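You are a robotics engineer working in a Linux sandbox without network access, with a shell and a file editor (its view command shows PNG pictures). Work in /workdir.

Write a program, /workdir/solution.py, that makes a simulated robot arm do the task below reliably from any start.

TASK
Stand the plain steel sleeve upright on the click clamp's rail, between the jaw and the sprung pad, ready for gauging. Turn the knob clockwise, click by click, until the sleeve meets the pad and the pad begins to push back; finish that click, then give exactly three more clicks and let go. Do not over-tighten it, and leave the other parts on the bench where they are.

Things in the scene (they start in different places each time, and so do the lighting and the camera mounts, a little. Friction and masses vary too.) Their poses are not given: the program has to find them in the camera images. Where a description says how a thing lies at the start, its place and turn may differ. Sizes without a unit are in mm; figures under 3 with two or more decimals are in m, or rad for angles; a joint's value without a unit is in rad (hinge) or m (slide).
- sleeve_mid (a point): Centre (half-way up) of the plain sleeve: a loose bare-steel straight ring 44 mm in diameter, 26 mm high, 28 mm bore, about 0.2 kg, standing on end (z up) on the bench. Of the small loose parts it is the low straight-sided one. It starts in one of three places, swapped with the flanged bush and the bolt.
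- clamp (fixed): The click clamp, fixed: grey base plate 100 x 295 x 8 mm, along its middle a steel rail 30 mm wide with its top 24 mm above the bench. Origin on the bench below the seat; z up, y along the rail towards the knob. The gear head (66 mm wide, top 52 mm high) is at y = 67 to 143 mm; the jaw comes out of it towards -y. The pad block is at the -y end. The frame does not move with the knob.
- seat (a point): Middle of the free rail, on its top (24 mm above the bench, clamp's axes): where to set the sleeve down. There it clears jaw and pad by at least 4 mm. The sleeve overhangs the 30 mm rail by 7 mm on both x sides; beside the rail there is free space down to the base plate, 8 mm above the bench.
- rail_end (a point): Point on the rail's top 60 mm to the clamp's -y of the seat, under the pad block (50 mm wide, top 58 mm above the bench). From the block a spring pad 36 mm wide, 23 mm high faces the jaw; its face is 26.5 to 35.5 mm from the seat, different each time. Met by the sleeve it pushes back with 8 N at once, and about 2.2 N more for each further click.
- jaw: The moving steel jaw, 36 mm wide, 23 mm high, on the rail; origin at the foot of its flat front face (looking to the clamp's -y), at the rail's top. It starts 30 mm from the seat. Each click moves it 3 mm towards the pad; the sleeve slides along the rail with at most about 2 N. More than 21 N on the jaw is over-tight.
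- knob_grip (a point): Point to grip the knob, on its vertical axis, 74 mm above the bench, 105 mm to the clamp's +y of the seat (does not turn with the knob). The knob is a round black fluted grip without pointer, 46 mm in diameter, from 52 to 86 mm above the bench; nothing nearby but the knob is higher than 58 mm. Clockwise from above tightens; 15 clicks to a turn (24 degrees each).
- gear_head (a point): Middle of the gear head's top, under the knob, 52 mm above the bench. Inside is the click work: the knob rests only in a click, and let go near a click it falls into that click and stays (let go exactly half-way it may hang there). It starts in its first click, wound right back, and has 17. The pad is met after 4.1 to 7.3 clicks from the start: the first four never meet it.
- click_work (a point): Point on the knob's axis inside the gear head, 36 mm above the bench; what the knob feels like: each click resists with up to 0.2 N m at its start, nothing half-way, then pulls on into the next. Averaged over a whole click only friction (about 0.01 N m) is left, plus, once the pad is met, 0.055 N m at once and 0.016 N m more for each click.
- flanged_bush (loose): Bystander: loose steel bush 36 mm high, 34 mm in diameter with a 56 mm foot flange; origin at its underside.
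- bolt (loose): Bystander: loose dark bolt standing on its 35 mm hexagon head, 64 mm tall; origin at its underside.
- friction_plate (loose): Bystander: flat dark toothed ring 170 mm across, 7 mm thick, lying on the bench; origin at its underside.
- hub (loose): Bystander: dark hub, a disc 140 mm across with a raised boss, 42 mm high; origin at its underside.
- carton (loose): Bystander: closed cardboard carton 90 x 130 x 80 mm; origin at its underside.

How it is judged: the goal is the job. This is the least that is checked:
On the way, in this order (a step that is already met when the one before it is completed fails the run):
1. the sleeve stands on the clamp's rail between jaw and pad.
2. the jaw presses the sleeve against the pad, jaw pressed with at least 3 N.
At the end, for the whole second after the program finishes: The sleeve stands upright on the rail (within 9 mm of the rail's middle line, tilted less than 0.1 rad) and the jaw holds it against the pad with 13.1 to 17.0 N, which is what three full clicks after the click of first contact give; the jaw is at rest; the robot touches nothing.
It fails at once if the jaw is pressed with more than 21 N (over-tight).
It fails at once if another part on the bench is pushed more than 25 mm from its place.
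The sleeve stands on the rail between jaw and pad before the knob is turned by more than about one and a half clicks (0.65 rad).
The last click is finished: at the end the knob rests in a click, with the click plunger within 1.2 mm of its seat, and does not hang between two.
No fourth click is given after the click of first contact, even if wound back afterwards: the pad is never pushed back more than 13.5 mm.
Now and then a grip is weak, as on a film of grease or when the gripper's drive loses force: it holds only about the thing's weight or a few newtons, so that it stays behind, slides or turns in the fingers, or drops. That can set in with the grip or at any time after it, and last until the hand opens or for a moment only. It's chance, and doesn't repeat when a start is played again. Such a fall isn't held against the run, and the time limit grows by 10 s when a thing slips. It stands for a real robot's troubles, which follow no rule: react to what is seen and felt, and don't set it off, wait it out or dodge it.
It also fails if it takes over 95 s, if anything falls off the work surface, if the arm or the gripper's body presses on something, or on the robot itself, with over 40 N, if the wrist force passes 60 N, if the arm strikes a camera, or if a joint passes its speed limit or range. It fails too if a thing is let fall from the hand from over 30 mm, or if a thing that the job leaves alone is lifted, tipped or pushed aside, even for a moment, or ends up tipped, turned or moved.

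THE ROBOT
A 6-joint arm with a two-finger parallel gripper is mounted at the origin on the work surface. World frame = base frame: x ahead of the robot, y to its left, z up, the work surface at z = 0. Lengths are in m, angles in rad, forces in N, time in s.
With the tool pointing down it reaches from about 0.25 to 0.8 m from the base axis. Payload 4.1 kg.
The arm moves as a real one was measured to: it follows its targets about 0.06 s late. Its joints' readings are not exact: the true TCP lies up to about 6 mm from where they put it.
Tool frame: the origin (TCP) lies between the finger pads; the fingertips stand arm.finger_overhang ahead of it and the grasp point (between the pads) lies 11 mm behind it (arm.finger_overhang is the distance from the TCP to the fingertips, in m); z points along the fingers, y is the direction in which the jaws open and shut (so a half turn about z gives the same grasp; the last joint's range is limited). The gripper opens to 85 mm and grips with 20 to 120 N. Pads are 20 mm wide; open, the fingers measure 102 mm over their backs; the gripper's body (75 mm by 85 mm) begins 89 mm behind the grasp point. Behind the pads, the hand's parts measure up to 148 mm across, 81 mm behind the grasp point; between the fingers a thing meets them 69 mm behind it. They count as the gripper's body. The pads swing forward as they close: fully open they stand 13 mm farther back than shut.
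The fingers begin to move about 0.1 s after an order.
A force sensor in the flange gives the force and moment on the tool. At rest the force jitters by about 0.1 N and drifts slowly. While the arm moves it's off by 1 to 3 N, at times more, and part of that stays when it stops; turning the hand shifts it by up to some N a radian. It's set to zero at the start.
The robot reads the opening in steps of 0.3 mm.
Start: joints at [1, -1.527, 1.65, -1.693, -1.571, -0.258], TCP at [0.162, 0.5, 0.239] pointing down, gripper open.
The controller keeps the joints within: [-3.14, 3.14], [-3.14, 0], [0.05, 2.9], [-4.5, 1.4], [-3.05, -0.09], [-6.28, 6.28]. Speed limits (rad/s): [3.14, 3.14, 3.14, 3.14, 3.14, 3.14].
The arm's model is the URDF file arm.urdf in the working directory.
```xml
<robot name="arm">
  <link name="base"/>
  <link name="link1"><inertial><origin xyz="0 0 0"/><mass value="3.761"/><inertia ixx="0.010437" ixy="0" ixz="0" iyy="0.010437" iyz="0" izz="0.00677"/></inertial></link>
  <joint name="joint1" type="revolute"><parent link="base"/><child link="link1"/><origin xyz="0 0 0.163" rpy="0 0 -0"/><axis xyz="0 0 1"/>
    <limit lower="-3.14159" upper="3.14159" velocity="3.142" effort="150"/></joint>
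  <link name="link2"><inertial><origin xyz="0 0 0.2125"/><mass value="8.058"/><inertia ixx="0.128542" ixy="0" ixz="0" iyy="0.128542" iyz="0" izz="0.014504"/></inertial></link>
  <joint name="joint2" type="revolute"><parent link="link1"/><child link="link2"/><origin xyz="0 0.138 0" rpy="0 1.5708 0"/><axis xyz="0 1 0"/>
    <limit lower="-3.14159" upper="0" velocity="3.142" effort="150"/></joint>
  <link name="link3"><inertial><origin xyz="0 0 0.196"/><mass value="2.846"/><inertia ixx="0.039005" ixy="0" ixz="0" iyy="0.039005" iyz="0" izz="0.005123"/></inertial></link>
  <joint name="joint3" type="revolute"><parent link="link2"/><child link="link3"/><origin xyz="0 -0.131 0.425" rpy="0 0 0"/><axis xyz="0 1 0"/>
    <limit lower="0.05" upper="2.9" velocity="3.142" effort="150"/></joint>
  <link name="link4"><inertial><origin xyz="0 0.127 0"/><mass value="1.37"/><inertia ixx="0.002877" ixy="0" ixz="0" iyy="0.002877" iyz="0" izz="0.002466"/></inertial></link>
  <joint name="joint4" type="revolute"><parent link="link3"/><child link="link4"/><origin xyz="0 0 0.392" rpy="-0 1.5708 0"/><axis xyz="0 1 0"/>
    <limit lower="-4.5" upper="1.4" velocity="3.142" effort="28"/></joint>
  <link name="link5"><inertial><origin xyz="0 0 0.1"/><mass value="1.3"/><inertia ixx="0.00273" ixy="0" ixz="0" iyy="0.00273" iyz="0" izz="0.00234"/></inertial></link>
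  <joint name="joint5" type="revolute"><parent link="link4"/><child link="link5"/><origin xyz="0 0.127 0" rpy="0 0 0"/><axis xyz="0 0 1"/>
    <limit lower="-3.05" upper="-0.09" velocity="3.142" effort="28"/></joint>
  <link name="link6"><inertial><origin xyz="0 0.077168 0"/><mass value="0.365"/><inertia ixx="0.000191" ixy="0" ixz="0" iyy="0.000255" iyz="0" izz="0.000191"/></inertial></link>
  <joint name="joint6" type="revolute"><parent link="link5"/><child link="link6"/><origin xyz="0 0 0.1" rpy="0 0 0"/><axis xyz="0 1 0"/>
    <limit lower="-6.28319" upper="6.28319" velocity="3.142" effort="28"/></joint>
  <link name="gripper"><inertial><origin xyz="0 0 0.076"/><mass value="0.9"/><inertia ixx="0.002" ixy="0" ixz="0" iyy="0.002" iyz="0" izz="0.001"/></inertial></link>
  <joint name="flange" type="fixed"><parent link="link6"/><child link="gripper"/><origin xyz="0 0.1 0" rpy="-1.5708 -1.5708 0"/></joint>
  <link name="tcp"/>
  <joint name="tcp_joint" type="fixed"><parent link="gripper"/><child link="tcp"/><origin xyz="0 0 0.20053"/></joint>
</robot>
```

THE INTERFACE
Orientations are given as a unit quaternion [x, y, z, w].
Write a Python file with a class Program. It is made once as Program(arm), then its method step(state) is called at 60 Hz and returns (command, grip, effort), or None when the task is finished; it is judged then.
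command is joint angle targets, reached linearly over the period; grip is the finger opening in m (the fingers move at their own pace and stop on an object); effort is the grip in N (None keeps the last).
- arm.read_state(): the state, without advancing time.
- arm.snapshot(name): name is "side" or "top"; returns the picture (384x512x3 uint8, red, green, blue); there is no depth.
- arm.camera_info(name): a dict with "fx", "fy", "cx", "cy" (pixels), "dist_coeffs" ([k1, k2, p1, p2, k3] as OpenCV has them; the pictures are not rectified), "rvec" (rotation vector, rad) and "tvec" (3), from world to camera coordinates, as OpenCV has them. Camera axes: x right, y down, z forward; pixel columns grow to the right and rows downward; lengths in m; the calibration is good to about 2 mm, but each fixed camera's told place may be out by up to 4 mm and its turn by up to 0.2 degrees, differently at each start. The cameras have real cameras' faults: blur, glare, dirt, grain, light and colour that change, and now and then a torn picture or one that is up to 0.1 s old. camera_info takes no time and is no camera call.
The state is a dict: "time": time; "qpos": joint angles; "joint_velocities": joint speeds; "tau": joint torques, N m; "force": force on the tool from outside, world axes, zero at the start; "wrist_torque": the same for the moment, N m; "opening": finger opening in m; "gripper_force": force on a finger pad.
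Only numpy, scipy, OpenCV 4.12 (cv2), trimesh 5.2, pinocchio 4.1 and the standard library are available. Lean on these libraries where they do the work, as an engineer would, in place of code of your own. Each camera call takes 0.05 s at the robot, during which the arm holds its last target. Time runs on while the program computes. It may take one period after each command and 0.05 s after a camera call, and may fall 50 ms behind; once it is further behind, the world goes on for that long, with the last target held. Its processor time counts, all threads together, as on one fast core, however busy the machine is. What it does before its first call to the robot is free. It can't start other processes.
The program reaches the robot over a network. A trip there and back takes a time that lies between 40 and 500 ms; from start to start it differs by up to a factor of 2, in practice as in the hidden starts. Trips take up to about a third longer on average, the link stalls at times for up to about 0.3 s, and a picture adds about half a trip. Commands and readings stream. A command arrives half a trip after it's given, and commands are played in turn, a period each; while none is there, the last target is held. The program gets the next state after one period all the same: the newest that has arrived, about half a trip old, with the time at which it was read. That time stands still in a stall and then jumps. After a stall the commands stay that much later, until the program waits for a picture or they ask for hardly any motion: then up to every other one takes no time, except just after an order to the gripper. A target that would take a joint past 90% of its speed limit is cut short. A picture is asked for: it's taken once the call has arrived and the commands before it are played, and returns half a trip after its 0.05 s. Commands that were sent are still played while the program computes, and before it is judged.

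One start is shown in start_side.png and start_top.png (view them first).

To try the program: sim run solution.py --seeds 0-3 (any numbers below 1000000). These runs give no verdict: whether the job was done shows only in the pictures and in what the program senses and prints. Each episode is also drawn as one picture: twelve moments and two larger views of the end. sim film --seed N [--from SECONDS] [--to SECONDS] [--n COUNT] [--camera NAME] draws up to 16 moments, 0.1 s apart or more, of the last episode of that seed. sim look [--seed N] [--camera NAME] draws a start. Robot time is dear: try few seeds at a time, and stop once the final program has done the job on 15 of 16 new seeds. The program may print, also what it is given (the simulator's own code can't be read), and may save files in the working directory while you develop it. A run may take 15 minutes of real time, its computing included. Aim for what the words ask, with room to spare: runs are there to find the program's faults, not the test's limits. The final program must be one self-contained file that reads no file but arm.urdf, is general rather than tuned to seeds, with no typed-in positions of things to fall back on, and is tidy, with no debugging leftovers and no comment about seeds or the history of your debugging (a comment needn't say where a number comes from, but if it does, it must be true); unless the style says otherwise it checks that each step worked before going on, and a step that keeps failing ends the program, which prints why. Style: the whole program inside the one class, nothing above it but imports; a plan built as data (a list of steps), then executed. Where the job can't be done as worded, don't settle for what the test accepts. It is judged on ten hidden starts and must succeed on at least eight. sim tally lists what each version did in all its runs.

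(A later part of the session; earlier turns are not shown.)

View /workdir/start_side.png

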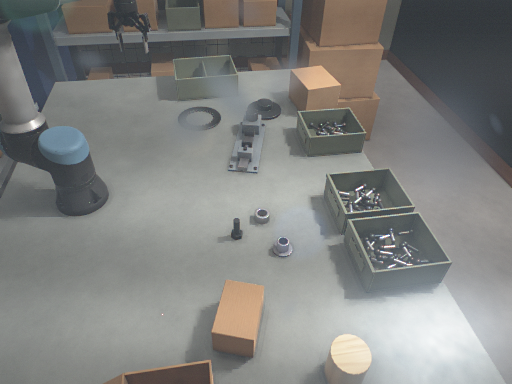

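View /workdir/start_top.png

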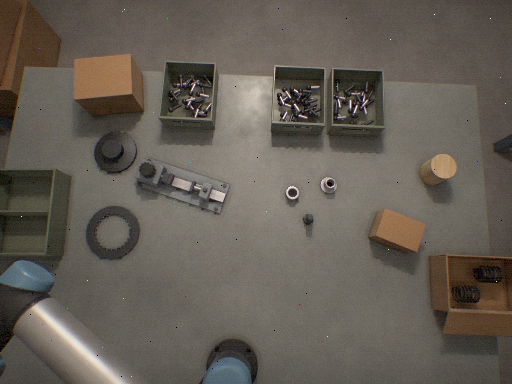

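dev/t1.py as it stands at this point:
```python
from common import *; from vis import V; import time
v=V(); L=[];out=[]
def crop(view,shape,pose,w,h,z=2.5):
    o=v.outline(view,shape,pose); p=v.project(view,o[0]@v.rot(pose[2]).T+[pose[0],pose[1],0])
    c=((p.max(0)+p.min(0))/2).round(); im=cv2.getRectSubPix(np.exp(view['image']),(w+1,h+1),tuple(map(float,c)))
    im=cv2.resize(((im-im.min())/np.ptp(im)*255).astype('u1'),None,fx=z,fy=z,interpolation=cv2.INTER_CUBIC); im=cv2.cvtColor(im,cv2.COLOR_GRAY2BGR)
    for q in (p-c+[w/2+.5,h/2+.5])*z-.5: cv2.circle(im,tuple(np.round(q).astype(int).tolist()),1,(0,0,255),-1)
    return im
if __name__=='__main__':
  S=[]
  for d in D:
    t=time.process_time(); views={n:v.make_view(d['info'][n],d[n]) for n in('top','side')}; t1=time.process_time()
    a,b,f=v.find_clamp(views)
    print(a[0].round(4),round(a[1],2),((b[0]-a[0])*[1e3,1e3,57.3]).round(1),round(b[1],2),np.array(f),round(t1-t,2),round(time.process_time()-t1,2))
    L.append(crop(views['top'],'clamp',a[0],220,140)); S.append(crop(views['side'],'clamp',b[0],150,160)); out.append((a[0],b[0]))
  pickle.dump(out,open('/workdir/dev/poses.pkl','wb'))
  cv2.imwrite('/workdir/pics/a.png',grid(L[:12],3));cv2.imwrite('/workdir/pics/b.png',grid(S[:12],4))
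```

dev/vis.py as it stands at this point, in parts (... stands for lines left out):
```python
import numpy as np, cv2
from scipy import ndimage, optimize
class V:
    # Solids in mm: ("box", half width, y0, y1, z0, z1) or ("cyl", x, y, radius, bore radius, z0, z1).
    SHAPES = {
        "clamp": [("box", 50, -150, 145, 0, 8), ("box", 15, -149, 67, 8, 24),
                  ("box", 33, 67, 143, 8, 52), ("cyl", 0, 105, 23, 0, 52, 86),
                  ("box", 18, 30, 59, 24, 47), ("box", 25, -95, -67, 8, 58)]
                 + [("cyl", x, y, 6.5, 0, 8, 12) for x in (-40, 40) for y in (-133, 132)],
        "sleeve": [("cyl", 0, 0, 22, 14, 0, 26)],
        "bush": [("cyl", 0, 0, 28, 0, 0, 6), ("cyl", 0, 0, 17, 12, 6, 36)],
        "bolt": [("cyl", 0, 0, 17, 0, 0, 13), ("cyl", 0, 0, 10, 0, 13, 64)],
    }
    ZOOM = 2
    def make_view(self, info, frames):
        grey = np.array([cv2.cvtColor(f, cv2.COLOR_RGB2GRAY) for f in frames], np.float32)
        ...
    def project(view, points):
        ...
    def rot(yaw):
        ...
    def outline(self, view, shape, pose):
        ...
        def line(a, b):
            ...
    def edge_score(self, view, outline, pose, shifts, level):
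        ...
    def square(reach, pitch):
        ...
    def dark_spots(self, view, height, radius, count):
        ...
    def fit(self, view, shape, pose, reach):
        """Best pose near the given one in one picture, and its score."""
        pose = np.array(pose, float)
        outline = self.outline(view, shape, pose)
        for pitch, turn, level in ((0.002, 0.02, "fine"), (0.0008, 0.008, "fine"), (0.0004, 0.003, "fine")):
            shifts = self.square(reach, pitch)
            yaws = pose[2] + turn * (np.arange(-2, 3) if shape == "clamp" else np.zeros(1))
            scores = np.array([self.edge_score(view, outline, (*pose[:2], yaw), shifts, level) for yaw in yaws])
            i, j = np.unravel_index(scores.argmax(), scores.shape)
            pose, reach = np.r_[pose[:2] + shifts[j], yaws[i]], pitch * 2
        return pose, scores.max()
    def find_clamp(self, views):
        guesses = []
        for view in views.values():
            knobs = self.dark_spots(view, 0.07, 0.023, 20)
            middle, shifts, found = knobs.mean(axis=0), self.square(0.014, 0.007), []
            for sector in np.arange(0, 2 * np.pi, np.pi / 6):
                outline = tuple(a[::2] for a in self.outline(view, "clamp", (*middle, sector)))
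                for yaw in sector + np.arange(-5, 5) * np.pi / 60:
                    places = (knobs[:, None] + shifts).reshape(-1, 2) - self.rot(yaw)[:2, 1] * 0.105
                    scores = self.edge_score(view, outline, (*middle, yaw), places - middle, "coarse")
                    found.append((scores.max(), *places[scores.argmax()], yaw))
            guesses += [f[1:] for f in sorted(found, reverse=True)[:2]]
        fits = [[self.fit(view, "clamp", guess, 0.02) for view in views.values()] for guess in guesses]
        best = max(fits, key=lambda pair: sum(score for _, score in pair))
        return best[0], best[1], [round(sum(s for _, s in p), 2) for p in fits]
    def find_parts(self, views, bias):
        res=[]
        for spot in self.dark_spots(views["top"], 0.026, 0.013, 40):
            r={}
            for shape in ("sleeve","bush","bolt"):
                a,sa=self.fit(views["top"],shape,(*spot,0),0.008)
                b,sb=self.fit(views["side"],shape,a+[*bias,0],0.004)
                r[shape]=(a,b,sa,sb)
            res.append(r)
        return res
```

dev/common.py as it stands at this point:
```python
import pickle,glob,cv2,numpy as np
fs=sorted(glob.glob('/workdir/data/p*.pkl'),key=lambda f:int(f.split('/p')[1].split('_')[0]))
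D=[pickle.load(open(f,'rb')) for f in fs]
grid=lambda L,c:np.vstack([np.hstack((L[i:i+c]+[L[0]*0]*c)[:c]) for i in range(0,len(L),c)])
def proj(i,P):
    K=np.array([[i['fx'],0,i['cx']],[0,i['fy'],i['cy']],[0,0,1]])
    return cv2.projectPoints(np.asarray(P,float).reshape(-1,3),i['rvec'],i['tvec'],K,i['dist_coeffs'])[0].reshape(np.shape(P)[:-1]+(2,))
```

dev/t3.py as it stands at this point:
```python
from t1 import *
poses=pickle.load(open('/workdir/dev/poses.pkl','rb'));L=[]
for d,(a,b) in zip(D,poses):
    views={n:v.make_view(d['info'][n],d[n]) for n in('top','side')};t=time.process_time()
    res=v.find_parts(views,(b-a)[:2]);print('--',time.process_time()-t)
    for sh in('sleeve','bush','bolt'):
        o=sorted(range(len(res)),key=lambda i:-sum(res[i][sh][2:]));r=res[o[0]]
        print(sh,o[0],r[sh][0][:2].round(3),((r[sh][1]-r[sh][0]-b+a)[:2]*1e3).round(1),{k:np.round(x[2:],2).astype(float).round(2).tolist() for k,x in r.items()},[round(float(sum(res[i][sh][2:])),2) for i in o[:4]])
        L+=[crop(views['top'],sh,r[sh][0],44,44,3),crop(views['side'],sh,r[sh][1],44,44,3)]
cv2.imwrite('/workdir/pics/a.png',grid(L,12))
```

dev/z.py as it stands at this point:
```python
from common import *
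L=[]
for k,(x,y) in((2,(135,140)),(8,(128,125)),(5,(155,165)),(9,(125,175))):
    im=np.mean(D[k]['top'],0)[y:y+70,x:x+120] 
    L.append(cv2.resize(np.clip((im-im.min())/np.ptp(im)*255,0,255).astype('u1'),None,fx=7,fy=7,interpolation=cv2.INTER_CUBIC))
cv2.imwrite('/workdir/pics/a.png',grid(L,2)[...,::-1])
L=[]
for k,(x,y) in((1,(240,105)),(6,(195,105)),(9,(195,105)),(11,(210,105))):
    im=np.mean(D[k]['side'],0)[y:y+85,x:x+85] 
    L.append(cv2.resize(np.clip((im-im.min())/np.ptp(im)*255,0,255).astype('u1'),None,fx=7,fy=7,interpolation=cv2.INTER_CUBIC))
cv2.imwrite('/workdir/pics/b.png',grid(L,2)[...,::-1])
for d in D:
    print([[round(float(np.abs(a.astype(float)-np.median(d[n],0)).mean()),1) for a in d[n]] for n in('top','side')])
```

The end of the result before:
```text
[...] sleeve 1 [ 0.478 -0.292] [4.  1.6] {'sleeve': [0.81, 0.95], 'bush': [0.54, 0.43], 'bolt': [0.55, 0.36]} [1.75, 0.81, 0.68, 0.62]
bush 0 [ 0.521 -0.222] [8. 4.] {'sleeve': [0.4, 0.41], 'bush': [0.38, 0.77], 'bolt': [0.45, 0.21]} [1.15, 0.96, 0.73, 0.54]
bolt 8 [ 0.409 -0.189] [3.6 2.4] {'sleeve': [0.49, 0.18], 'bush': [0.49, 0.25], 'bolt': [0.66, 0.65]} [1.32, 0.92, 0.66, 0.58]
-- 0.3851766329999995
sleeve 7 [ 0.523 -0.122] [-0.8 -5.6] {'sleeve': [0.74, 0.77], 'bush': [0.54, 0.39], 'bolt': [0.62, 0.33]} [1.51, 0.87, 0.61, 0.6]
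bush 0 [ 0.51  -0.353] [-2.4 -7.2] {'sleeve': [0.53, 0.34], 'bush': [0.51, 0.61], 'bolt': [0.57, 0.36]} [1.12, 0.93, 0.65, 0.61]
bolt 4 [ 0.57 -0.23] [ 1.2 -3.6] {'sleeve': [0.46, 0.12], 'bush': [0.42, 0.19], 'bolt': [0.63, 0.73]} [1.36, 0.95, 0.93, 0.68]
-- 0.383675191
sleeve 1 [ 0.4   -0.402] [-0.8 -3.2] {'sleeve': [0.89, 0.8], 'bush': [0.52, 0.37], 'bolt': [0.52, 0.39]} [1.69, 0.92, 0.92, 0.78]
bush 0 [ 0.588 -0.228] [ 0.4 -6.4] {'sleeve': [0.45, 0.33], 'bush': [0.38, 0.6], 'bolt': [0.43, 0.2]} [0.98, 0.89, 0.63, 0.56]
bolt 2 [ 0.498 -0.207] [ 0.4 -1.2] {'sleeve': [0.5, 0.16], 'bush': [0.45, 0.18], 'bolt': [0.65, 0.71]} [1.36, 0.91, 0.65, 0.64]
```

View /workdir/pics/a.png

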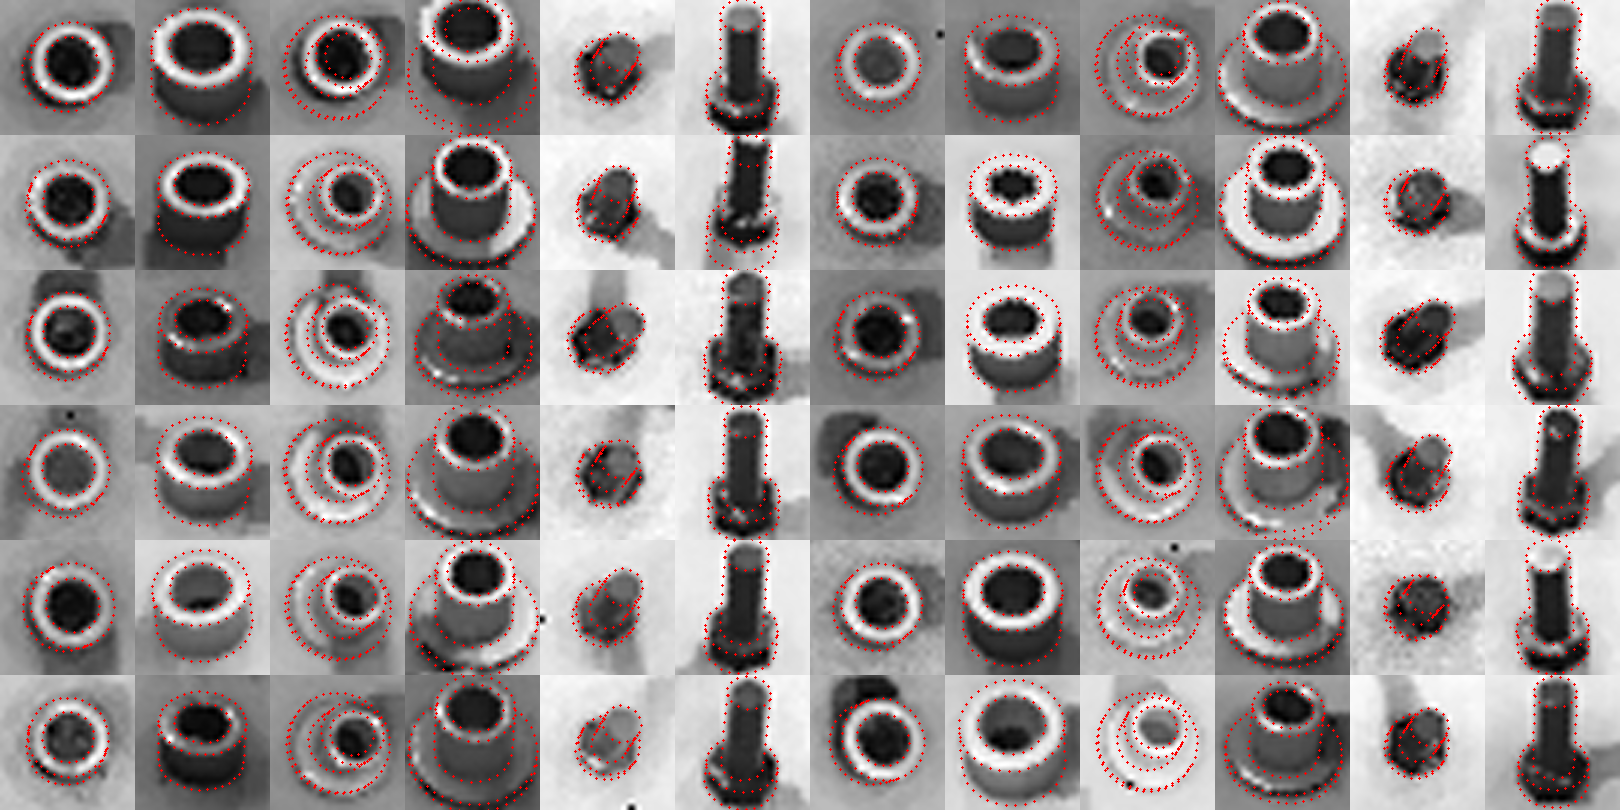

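```bash
cd /workdir; python3 - <<'E'
s=open('dev/vis.py').read()
a=s.index('    def find_clamp'); 
s=s[:a]+'''    def find_clamp(self, views):
        guesses = []
        for view in views.values():
            knobs = [self.fit(view, "knob", (*spot, 0), 0.024) for spot in self.dark_spots(view, 0.07, 0.018, 25)]
            knobs = np.array([pose[:2] for pose, _ in sorted(knobs, key=lambda k: -k[1])[:8]])
            middle, found = knobs.mean(axis=0), []
            for sector in np.arange(0, 2 * np.pi, np.pi / 6):
                outline = self.outline(view, "clamp", (*middle, sector))
                for yaw in sector + np.arange(-10, 10) * np.pi / 120:
                    places = knobs - self.rot(yaw)[:2, 1] * 0.105
                    scores = self.edge_score(view, outline, (*middle, yaw), places - middle, "fine")
                    found.append((scores.max(), *places[scores.argmax()], yaw))
            guesses.append(max(found)[1:])
        fits = [[self.fit(view, "clamp", guess, 0.02) for view in views.values()] for guess in guesses]
        best = max(fits, key=lambda pair: sum(score for _, score in pair))
        return best[0], best[1], [round(sum(s for _, s in p), 2) for p in fits]
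'''+s[s.index('    def find_parts'):]
s=s.replace('''        "sleeve": [''','''        "knob": [("cyl", 0, 0, 22.5, 0, 52, 86)],\n        "sleeve": [''')
open('dev/vis.py','w').write(s)
E
export OMP_NUM_THREADS=1; python3 dev/t1.py
cat > dev/exp_body.py <<'E'
import pinocchio as pin, pickle, os
class Program(V):
    def __init__(s, arm):
        s.arm=arm; s.model=pin.buildModelFromUrdf('arm.urdf'); s.data=s.model.createData(); s.tcp=s.model.getFrameId('tcp')
        s.state=arm.read_state(); s.q=s.state['qpos'].copy(); s.goal=s.fk(s.q); s.grip=.085; s.effort=20; s.log=[]; s.tag=''
        s.run=s.main()
    def fk(s,q):
        pin.framesForwardKinematics(s.model,s.data,q); M=s.data.oMf[s.tcp]
        a=np.arctan2(M.rotation[1,1],M.rotation[0,1]); ref=q[0]-q[5]+s.__dict__.setdefault('off',a-q[0]+q[5])
        return np.r_[M.translation,ref+(a-ref+np.pi)%(2*np.pi)-np.pi]
    def ik(s,g):
        c,n=np.cos(g[3]),np.sin(g[3]); R=np.array([[-n,c,0],[c,n,0],[0,0,-1]]); q=s.q.copy()
        for _ in range(3):
            J=pin.computeFrameJacobian(s.model,s.data,q,s.tcp,pin.LOCAL_WORLD_ALIGNED); M=pin.updateFramePlacement(s.model,s.data,s.tcp)
            q+=np.linalg.solve(J,np.r_[g[:3]-M.translation,pin.log3(R@M.rotation.T)])
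        return q
    def step(s,st):
        s.state=st
        s.log.append((s.tag,st['time'],*s.goal,*s.fk(st['qpos']),*st['force'],*st['wrist_torque'],st['opening'],st['gripper_force'],s.grip,*st['tau']))
        try: next(s.run)
        except StopIteration:
            pickle.dump((s.log,s.__dict__.get('pics')),open('/workdir/data/e%d.pkl'%len([f for f in os.listdir('/workdir/data') if f[0]=='e']),'wb')); return None
        s.q=s.ik(s.goal); return s.q,s.grip,s.effort
    def wait(s,t):
        for _ in range(int(t*60)): yield
    def move(s,g,T=None):
        a=s.goal.copy(); g=np.array(g,float)
        T=T or max(.4,np.linalg.norm((g-a)[:3])/.25+.3,abs(g[3]-a[3])/1.2+.2); n=int(T*60)
        for i in range(1,n+1):
            u=i/n; s.goal=a+(g-a)*u**3*(10-15*u+6*u*u); yield
    def force(s,t=.15):
        F=[]
        for _ in range(int(t*60)): yield; F.append(s.state['force'])
        return np.mean(F,0)
    def centre(s):
        yield from s.wait(.4); f0=yield from s.force(); d=np.r_[np.cos(s.goal[3]),np.sin(s.goal[3]),0]
        for i in range(200):
            f=(s.state['force']-f0)@d
            if abs(f)<3: s.grip=max(.04,s.grip-.02/60)
            s.goal[:3]+=d*np.clip(f*.0005,-.005,.005)/60
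            yield
        print(s.goal,s.fk(s.state['qpos']),s.state['opening'],s.state['force']-f0)
    def main(s):
        print(s.goal,s.off)
        views={n:s.make_view(s.arm.camera_info(n),[s.arm.snapshot(n) for _ in range(4)]) for n in('top','side')}
        a,b,_=s.find_clamp(views); res=s.find_parts(views,(b[0]-a[0])[:2]); r=max(res,key=lambda r:sum(r['sleeve'][2:]))['sleeve']
        cl=.65*a[0]+.35*b[0]; sl=.65*r[0]+.35*r[1]; yaw=(cl[2]+np.pi)%(2*np.pi)-np.pi; ay=s.rot(yaw)[:2,1]; kn=cl[:2]+.105*ay
        print('vision knob',kn,'top',a[0][:2]+.105*ay,'sleeve',sl,r,yaw)
        y0=yaw+np.pi*round((s.goal[3]-yaw)/np.pi)
        s.grip=.074; s.tag='go'
        yield from s.move([*kn,.13,y0+np.pi/2]); yield from s.move([*kn,.072,y0+np.pi/2],.8)
        s.tag='c1'; yield from s.centre(); s.grip=.074; s.tag='go'; yield from s.wait(.5)
        yield from s.move(s.goal-[0,0,0,np.pi/2]); s.tag='c2'; yield from s.centre(); s.grip=.074; s.tag='go';yield from s.wait(.5)
        k2=s.goal[:2].copy(); off=k2-kn; print('offset',off)
        yield from s.move([*k2,.13,y0]); p=sl[:2]+off
        yield from s.move([*p,.13,y0]); yield from s.move([*p,.016,y0],1.2); s.tag='g'; yield from s.wait(.4); s.grip=.03; s.effort=40; yield from s.wait(1.2)
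        s.tag='lift'; yield from s.move([*p,.11,y0]); yield from s.wait(.6); seat=k2-.104*ay
        s.tag='go';yield from s.move([*seat,.11,y0]); yield from s.move([*seat,.047,y0],1.5); yield from s.wait(.4); f0=yield from s.force(); s.tag='down'
        while s.goal[2]>.033 and s.state['force'][2]-f0[2]<3: s.goal[2]-=.004/60; yield
        print('down',s.goal); yield from s.wait(.5); s.grip=.07; s.tag='go'; yield from s.wait(.6)
        yield from s.move([*seat,.13,y0]); y1=s.off+s.q[0]+2.3
        yield from s.move([*k2,.13,y1]); yield from s.move([*k2,.068,y1],.8); s.effort=20; s.tag='c3';yield from s.centre(); s.effort=50; s.grip=.03; yield from s.wait(.6)
        for i in range(8):
            s.tag='k%d'%i; yield from s.move(s.goal-[0,0,0,2*np.pi/15],1.2); yield from s.wait(.4)
        s.tag='end'; s.grip=.074; yield from s.wait(.7); yield from s.move(s.goal+[0,0,.07,0]); yield from s.wait(.3)
E
cat dev/vis.py dev/exp_body.py > dev/exp.py; sim run dev/exp.py --seeds 2
```

```text
[0.5922 0.019  5.9428] 0.42 [-5.6 -6.8  0.5] 0.46 [0.88 0.88] 0.22 0.7
[0.6262 0.1241 0.313 ] 0.52 [  5.2 -11.2  -0.3] 0.48 [1.01 0.37] 0.2 0.69
[0.5735 0.1411 0.0604] 0.51 [-4.  -6.8 -0.3] 0.49 [1.01 1.01] 0.19 0.69
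[0.4934 0.0645 5.9922] 0.48 [-0.8  0.   0.5] 0.49 [0.97 0.97] 0.18 0.69
[0.5206 0.0681 5.9832] 0.5 [-3.6 -2.   0.4] 0.4 [0.9 0.9] 0.19 0.7
[ 0.5184  0.0611 -0.1461] 0.51 [-2.   3.6  0.1] 0.45 [0.71 0.96] 0.18 0.71
[ 0.4486  0.1512 -0.0897] 0.5 [ 5.6  3.6 -0.1] 0.5 [1.   0.99] 0.18 0.69
[0.5343 0.1764 0.1983] 0.54 [-3.2 -4.8  0.3] 0.52 [1.06 1.06] 0.18 0.67
[ 0.567   0.1949 -0.1924] 0.49 [-3.6  2.8 -0.1] 0.48 [0.95 0.97] 0.18 0.69
[0.4927 0.1656 0.1913] 0.41 [-12.   -1.6   0.2] 0.5 [0.92 0.92] 0.18 0.68
[ 0.5872  0.0914 -0.2468] 0.46 [-4.8  8.   0.5] 0.51 [0.97 0.58] 0.18 0.68
[0.5026 0.1734 5.9548] 0.55 [5.2 3.6 0.2] 0.48 [1.03 1.03] 0.18 0.67
seed 2: ran (49.73 s, 1.13 s of it while the program computed)
  peaks (forces smoothed over 0.04 s; joint_speed as a share of its limit): {'wrist_N': 21.26, 'joint_speed': 0.67}
  printed:
    [ 0.16155009  0.49951136  0.23914848 -0.31279665] -1.5707926543434403
    vision knob [0.52320013 0.16545403] top [0.52362013 0.16559403] sleeve [ 0.5671  -0.10688  0.     ] (array([ 0.5664, -0.108 ,  0.    ]), array([ 0.5684, -0.1048,  0.    ]), np.float32(0.85646343), np.float32(0.698324)) -0.28817932657906375
    [0.52250439 0.16310695 0.072      1.282617  ] [0.52274598 0.16312637 0.0723855  1.28262746] 0.04035 [-0.44014285  0.14268622  4.63014356]
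    [ 0.51565016  0.16513876  0.072      -0.28817933] [ 0.51556222  0.16538368  0.07202871 -0.28776485] 0.042502 [-6.06795342  1.43665473  4.57132533]
    offset [-0.00754997 -0.00031528]
    down [ 0.48609262  0.06542741  0.0408     -0.28817933]
    [0.51512005 0.16478667 0.068      0.58627966] [0.51529161 0.16486703 0.06823536 0.58632746] 0.04035 [-0.26047445  0.58882235  2.76629172]
seed 2 drawn, picture: /workdir/pics/film_13_2.png
1 run
```

View /workdir/pics/film_13_2.png

```bash
cd /workdir; cat > dev/plot.py <<'E'
import numpy as np,cv2
def plot(rows,path,W=1500,H=170):
    out=[]
    for name,x,ys in rows:
        im=np.full((H,W,3),255,'u1'); ys=[np.asarray(y,float) for y in ys]
        xs=x if isinstance(x,list) else [x]*len(ys)
        lo=min(map(np.min,ys));hi=max(map(np.max,ys))+1e-9; x0=min(map(np.min,xs));x1=max(map(np.max,xs))
        Y=lambda y:(H-8-(y-lo)/(hi-lo)*(H-16)); X=lambda x:60+(x-x0)/(x1-x0)*(W-70)
        for t in np.linspace(lo,hi,5): cv2.line(im,(60,int(Y(t))),(W,int(Y(t))),(225,)*3); cv2.putText(im,'%.3g'%t,(0,int(Y(t))+4),0,.38,(0,0,0))
        for t in np.arange(np.ceil(x0),x1,max(1,int((x1-x0)/20))): cv2.line(im,(int(X(t)),0),(int(X(t)),H),(225,)*3); cv2.putText(im,'%g'%t,(int(X(t)),H-2),0,.35,(0,0,0))
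        for i,(x,y) in enumerate(zip(xs,ys)): cv2.polylines(im,[np.c_[X(x),Y(y)].astype('i4')],False,[(0,0,220),(0,150,0),(220,0,0),(0,0,0)][i%4])
        cv2.putText(im,name,(65,14),0,.5,(0,0,0)); im[-1]=0; out.append(im)
    cv2.imwrite(path,np.vstack(out))
E
cat > dev/p1.py <<'E'
import pickle,sys,numpy as np; from plot import plot
log=pickle.load(open(sys.argv[1],'rb'))[0]; tag=np.array([l[0] for l in log]); A=np.array([l[1:] for l in log])
def show(m,path):
    B=A[m];t=B[:,0]
    plot([('goal',t,(B[:,1:4]-B[0,1:4]).T*1e3),('meas-goal',t,(B[:,5:8]-B[:,1:4]).T*1e3),('yaw',t,B[:,[4,8]].T),('F',t,B[:,9:12].T),('Mxy',t,B[:,12:14].T),('Mz',t,[B[:,14]]),('open',t,B[:,[15,17]].T*1e3),('gf',t,[B[:,16]])],path)
i=np.arange(len(A)); f=lambda n:np.argmax(tag==n)
show((i>=f('c1'))&(i<f('c2')+280),'/workdir/pics/a.png'); show((i>=f('g'))&(i<f('down')+200),'/workdir/pics/c.png');show(i>=f('c3'),'/workdir/pics/b.png')
E
python3 dev/p1.py data/e0.pkl
```

View /workdir/pics/a.png

View /workdir/pics/b.png

View /workdir/pics/c.png

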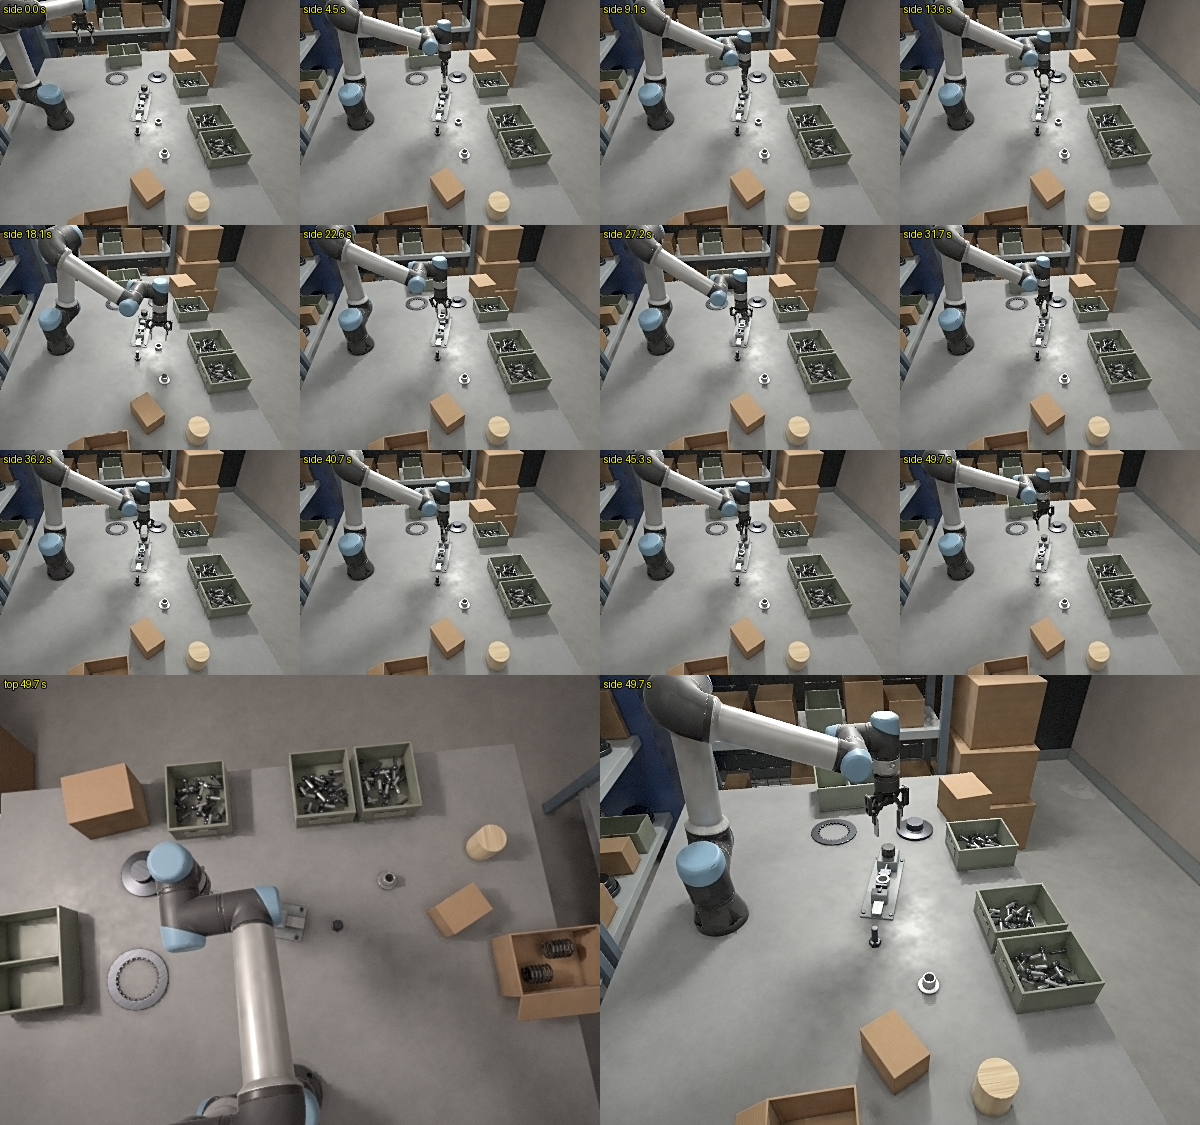

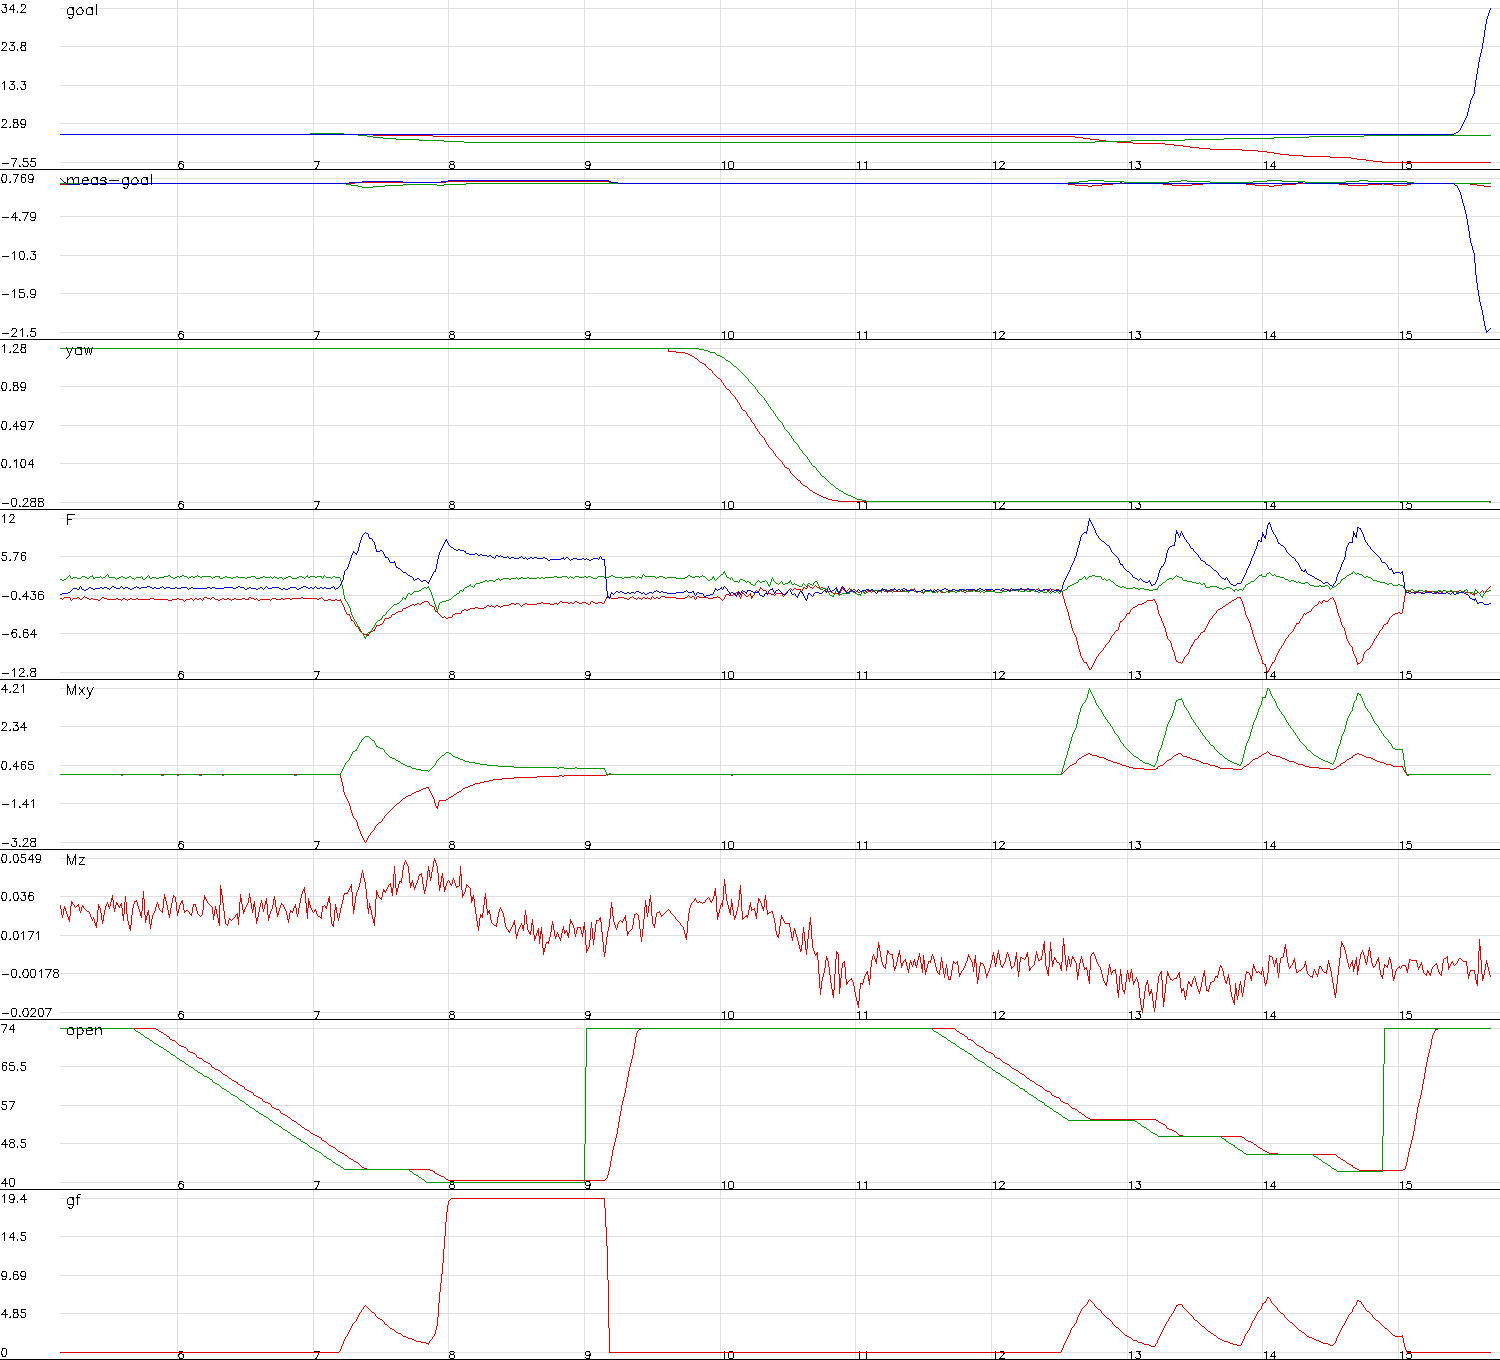

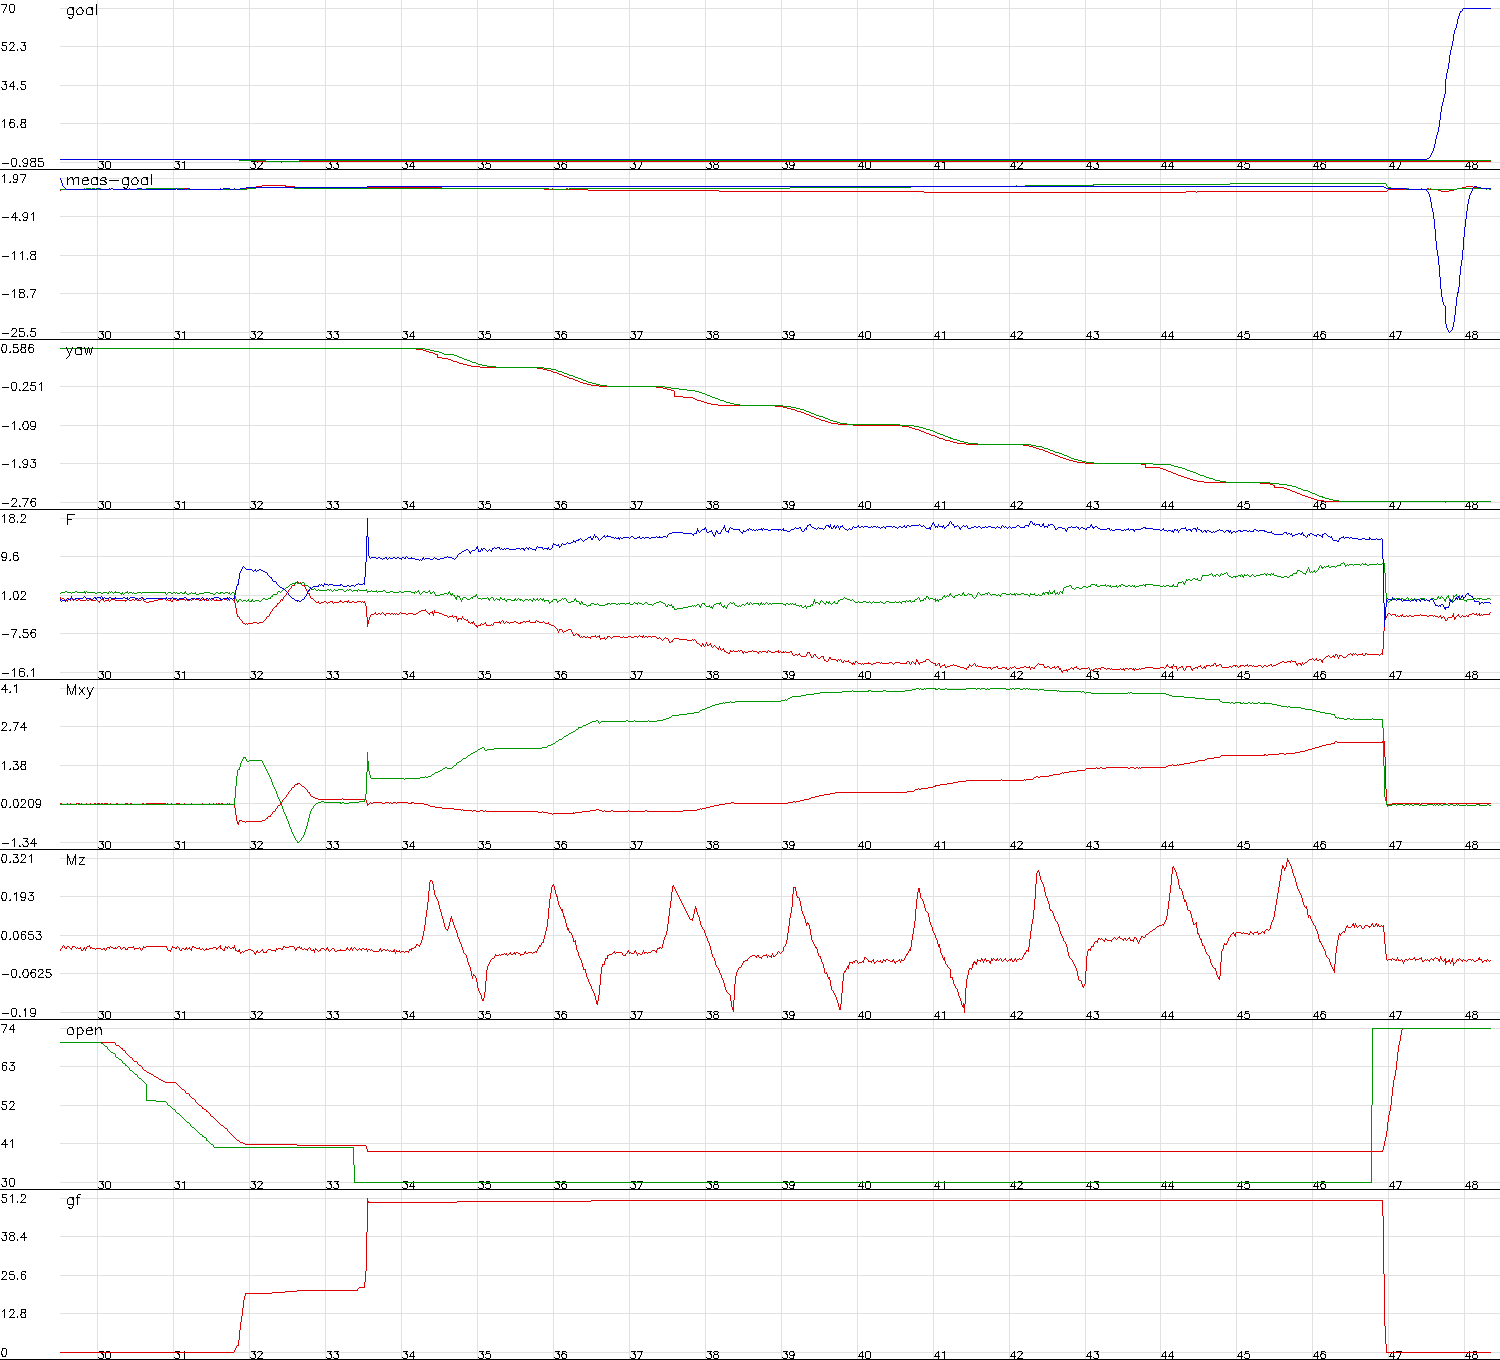

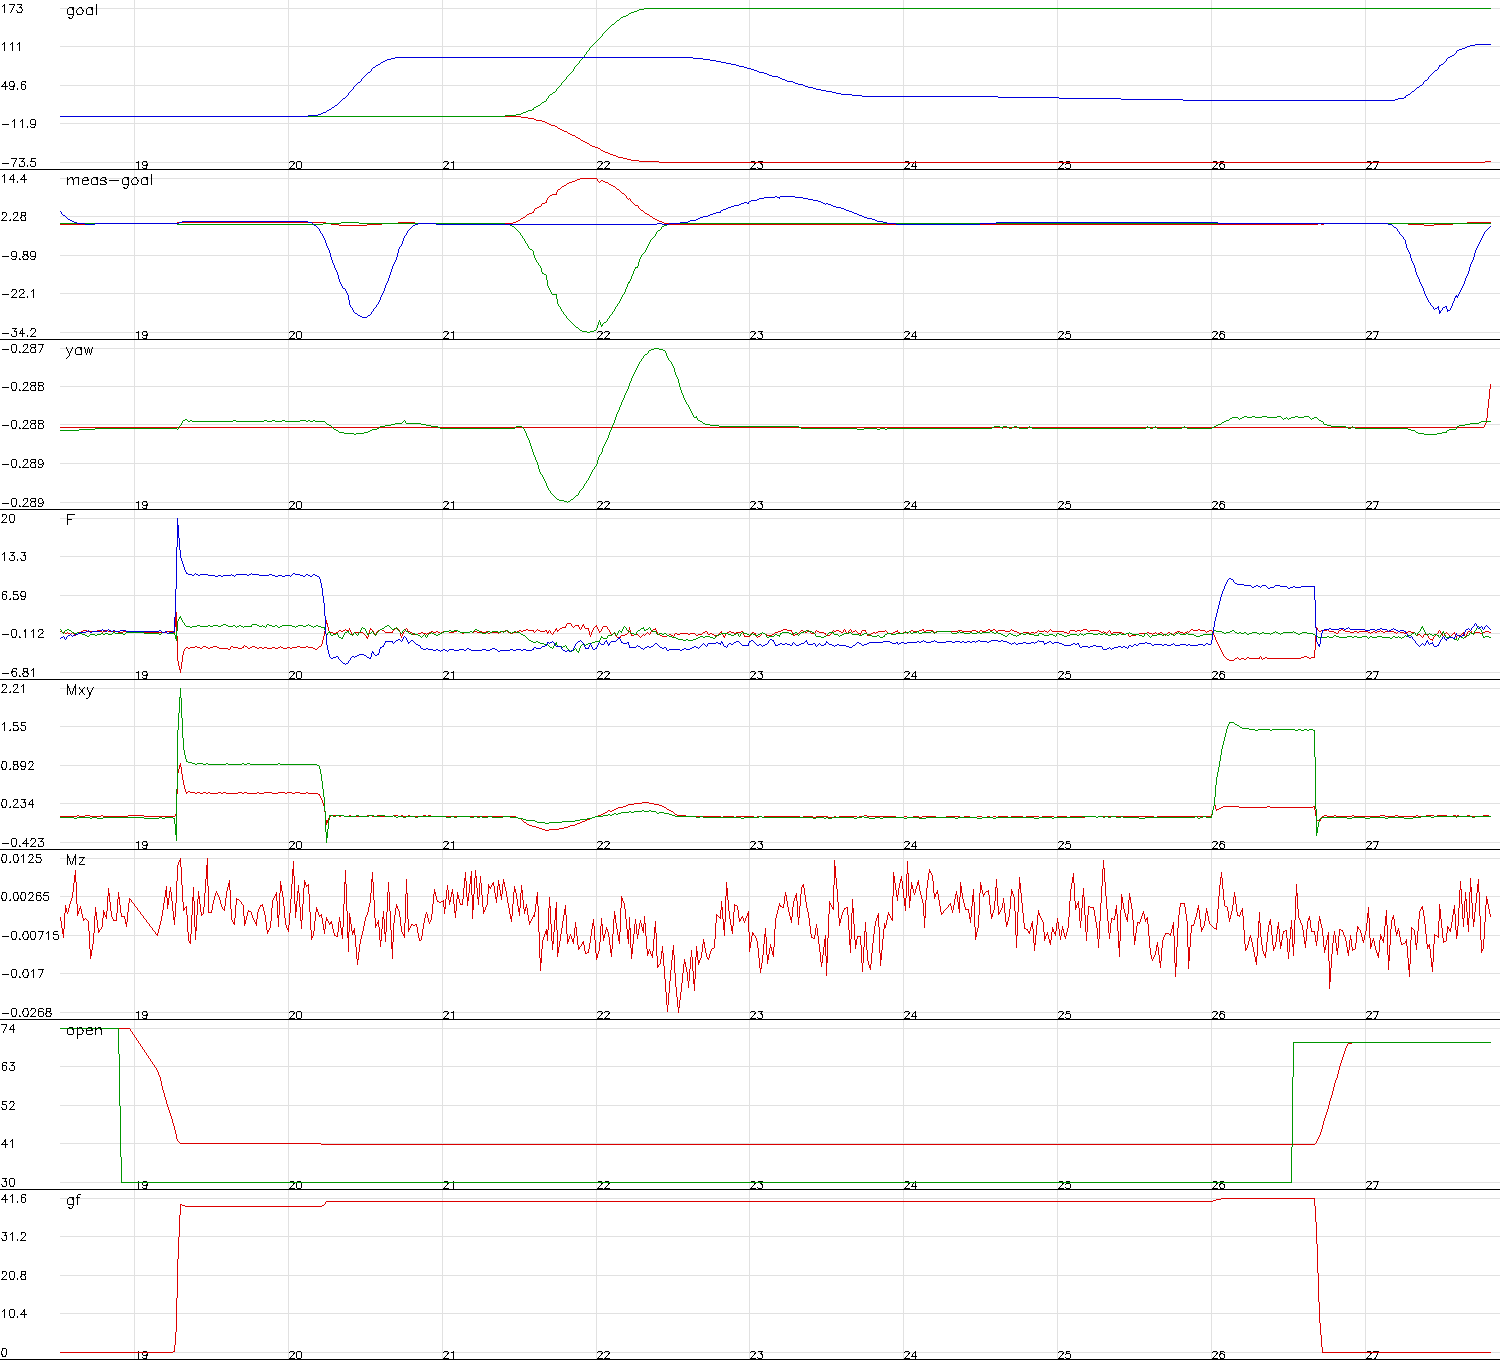

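```bash
cd /workdir; cat > dev/p2.py <<'E'
import pickle,sys,numpy as np; from plot import plot
log=pickle.load(open(sys.argv[1],'rb'))[0]; tag=np.array([l[0] for l in log]); A=np.array([l[1:] for l in log])
m=np.array([t[0]=='k' for t in tag]); B=A[m]; ph=(B[0,4]-B[:,8])/(2*np.pi/15)
g=np.linspace(0,1,51); C=[np.interp(g+k,np.maximum.accumulate(ph),B[:,14]) for k in range(8)]
plot([('Mz',ph,[B[:,14]]),('0-3',g*10,C[:4]),('4-7',g*10,C[4:]),('diff',ph[ph>1],[B[ph>1,14]-np.interp(ph[ph>1]-1,np.maximum.accumulate(ph),B[:,14])])],'/workdir/pics/a.png',H=280)
print([round(c[10:45].mean(),4) for c in C]); print([round(np.polyfit(g[10:43],c[10:43],1)[0],3) for c in C])
E
python3 dev/p2.py data/e0.pkl
```

View /workdir/pics/a.png

```text
Traceback (most recent call last):
  File "/workdir/dev/p2.py", line 3, in <module>
    m=np.array([t[0]=='k' for t in tag]); B=A[m]; ph=(B[0,4]-B[:,8])/(2*np.pi/15)
                ~^^^
IndexError: string index out of range
```

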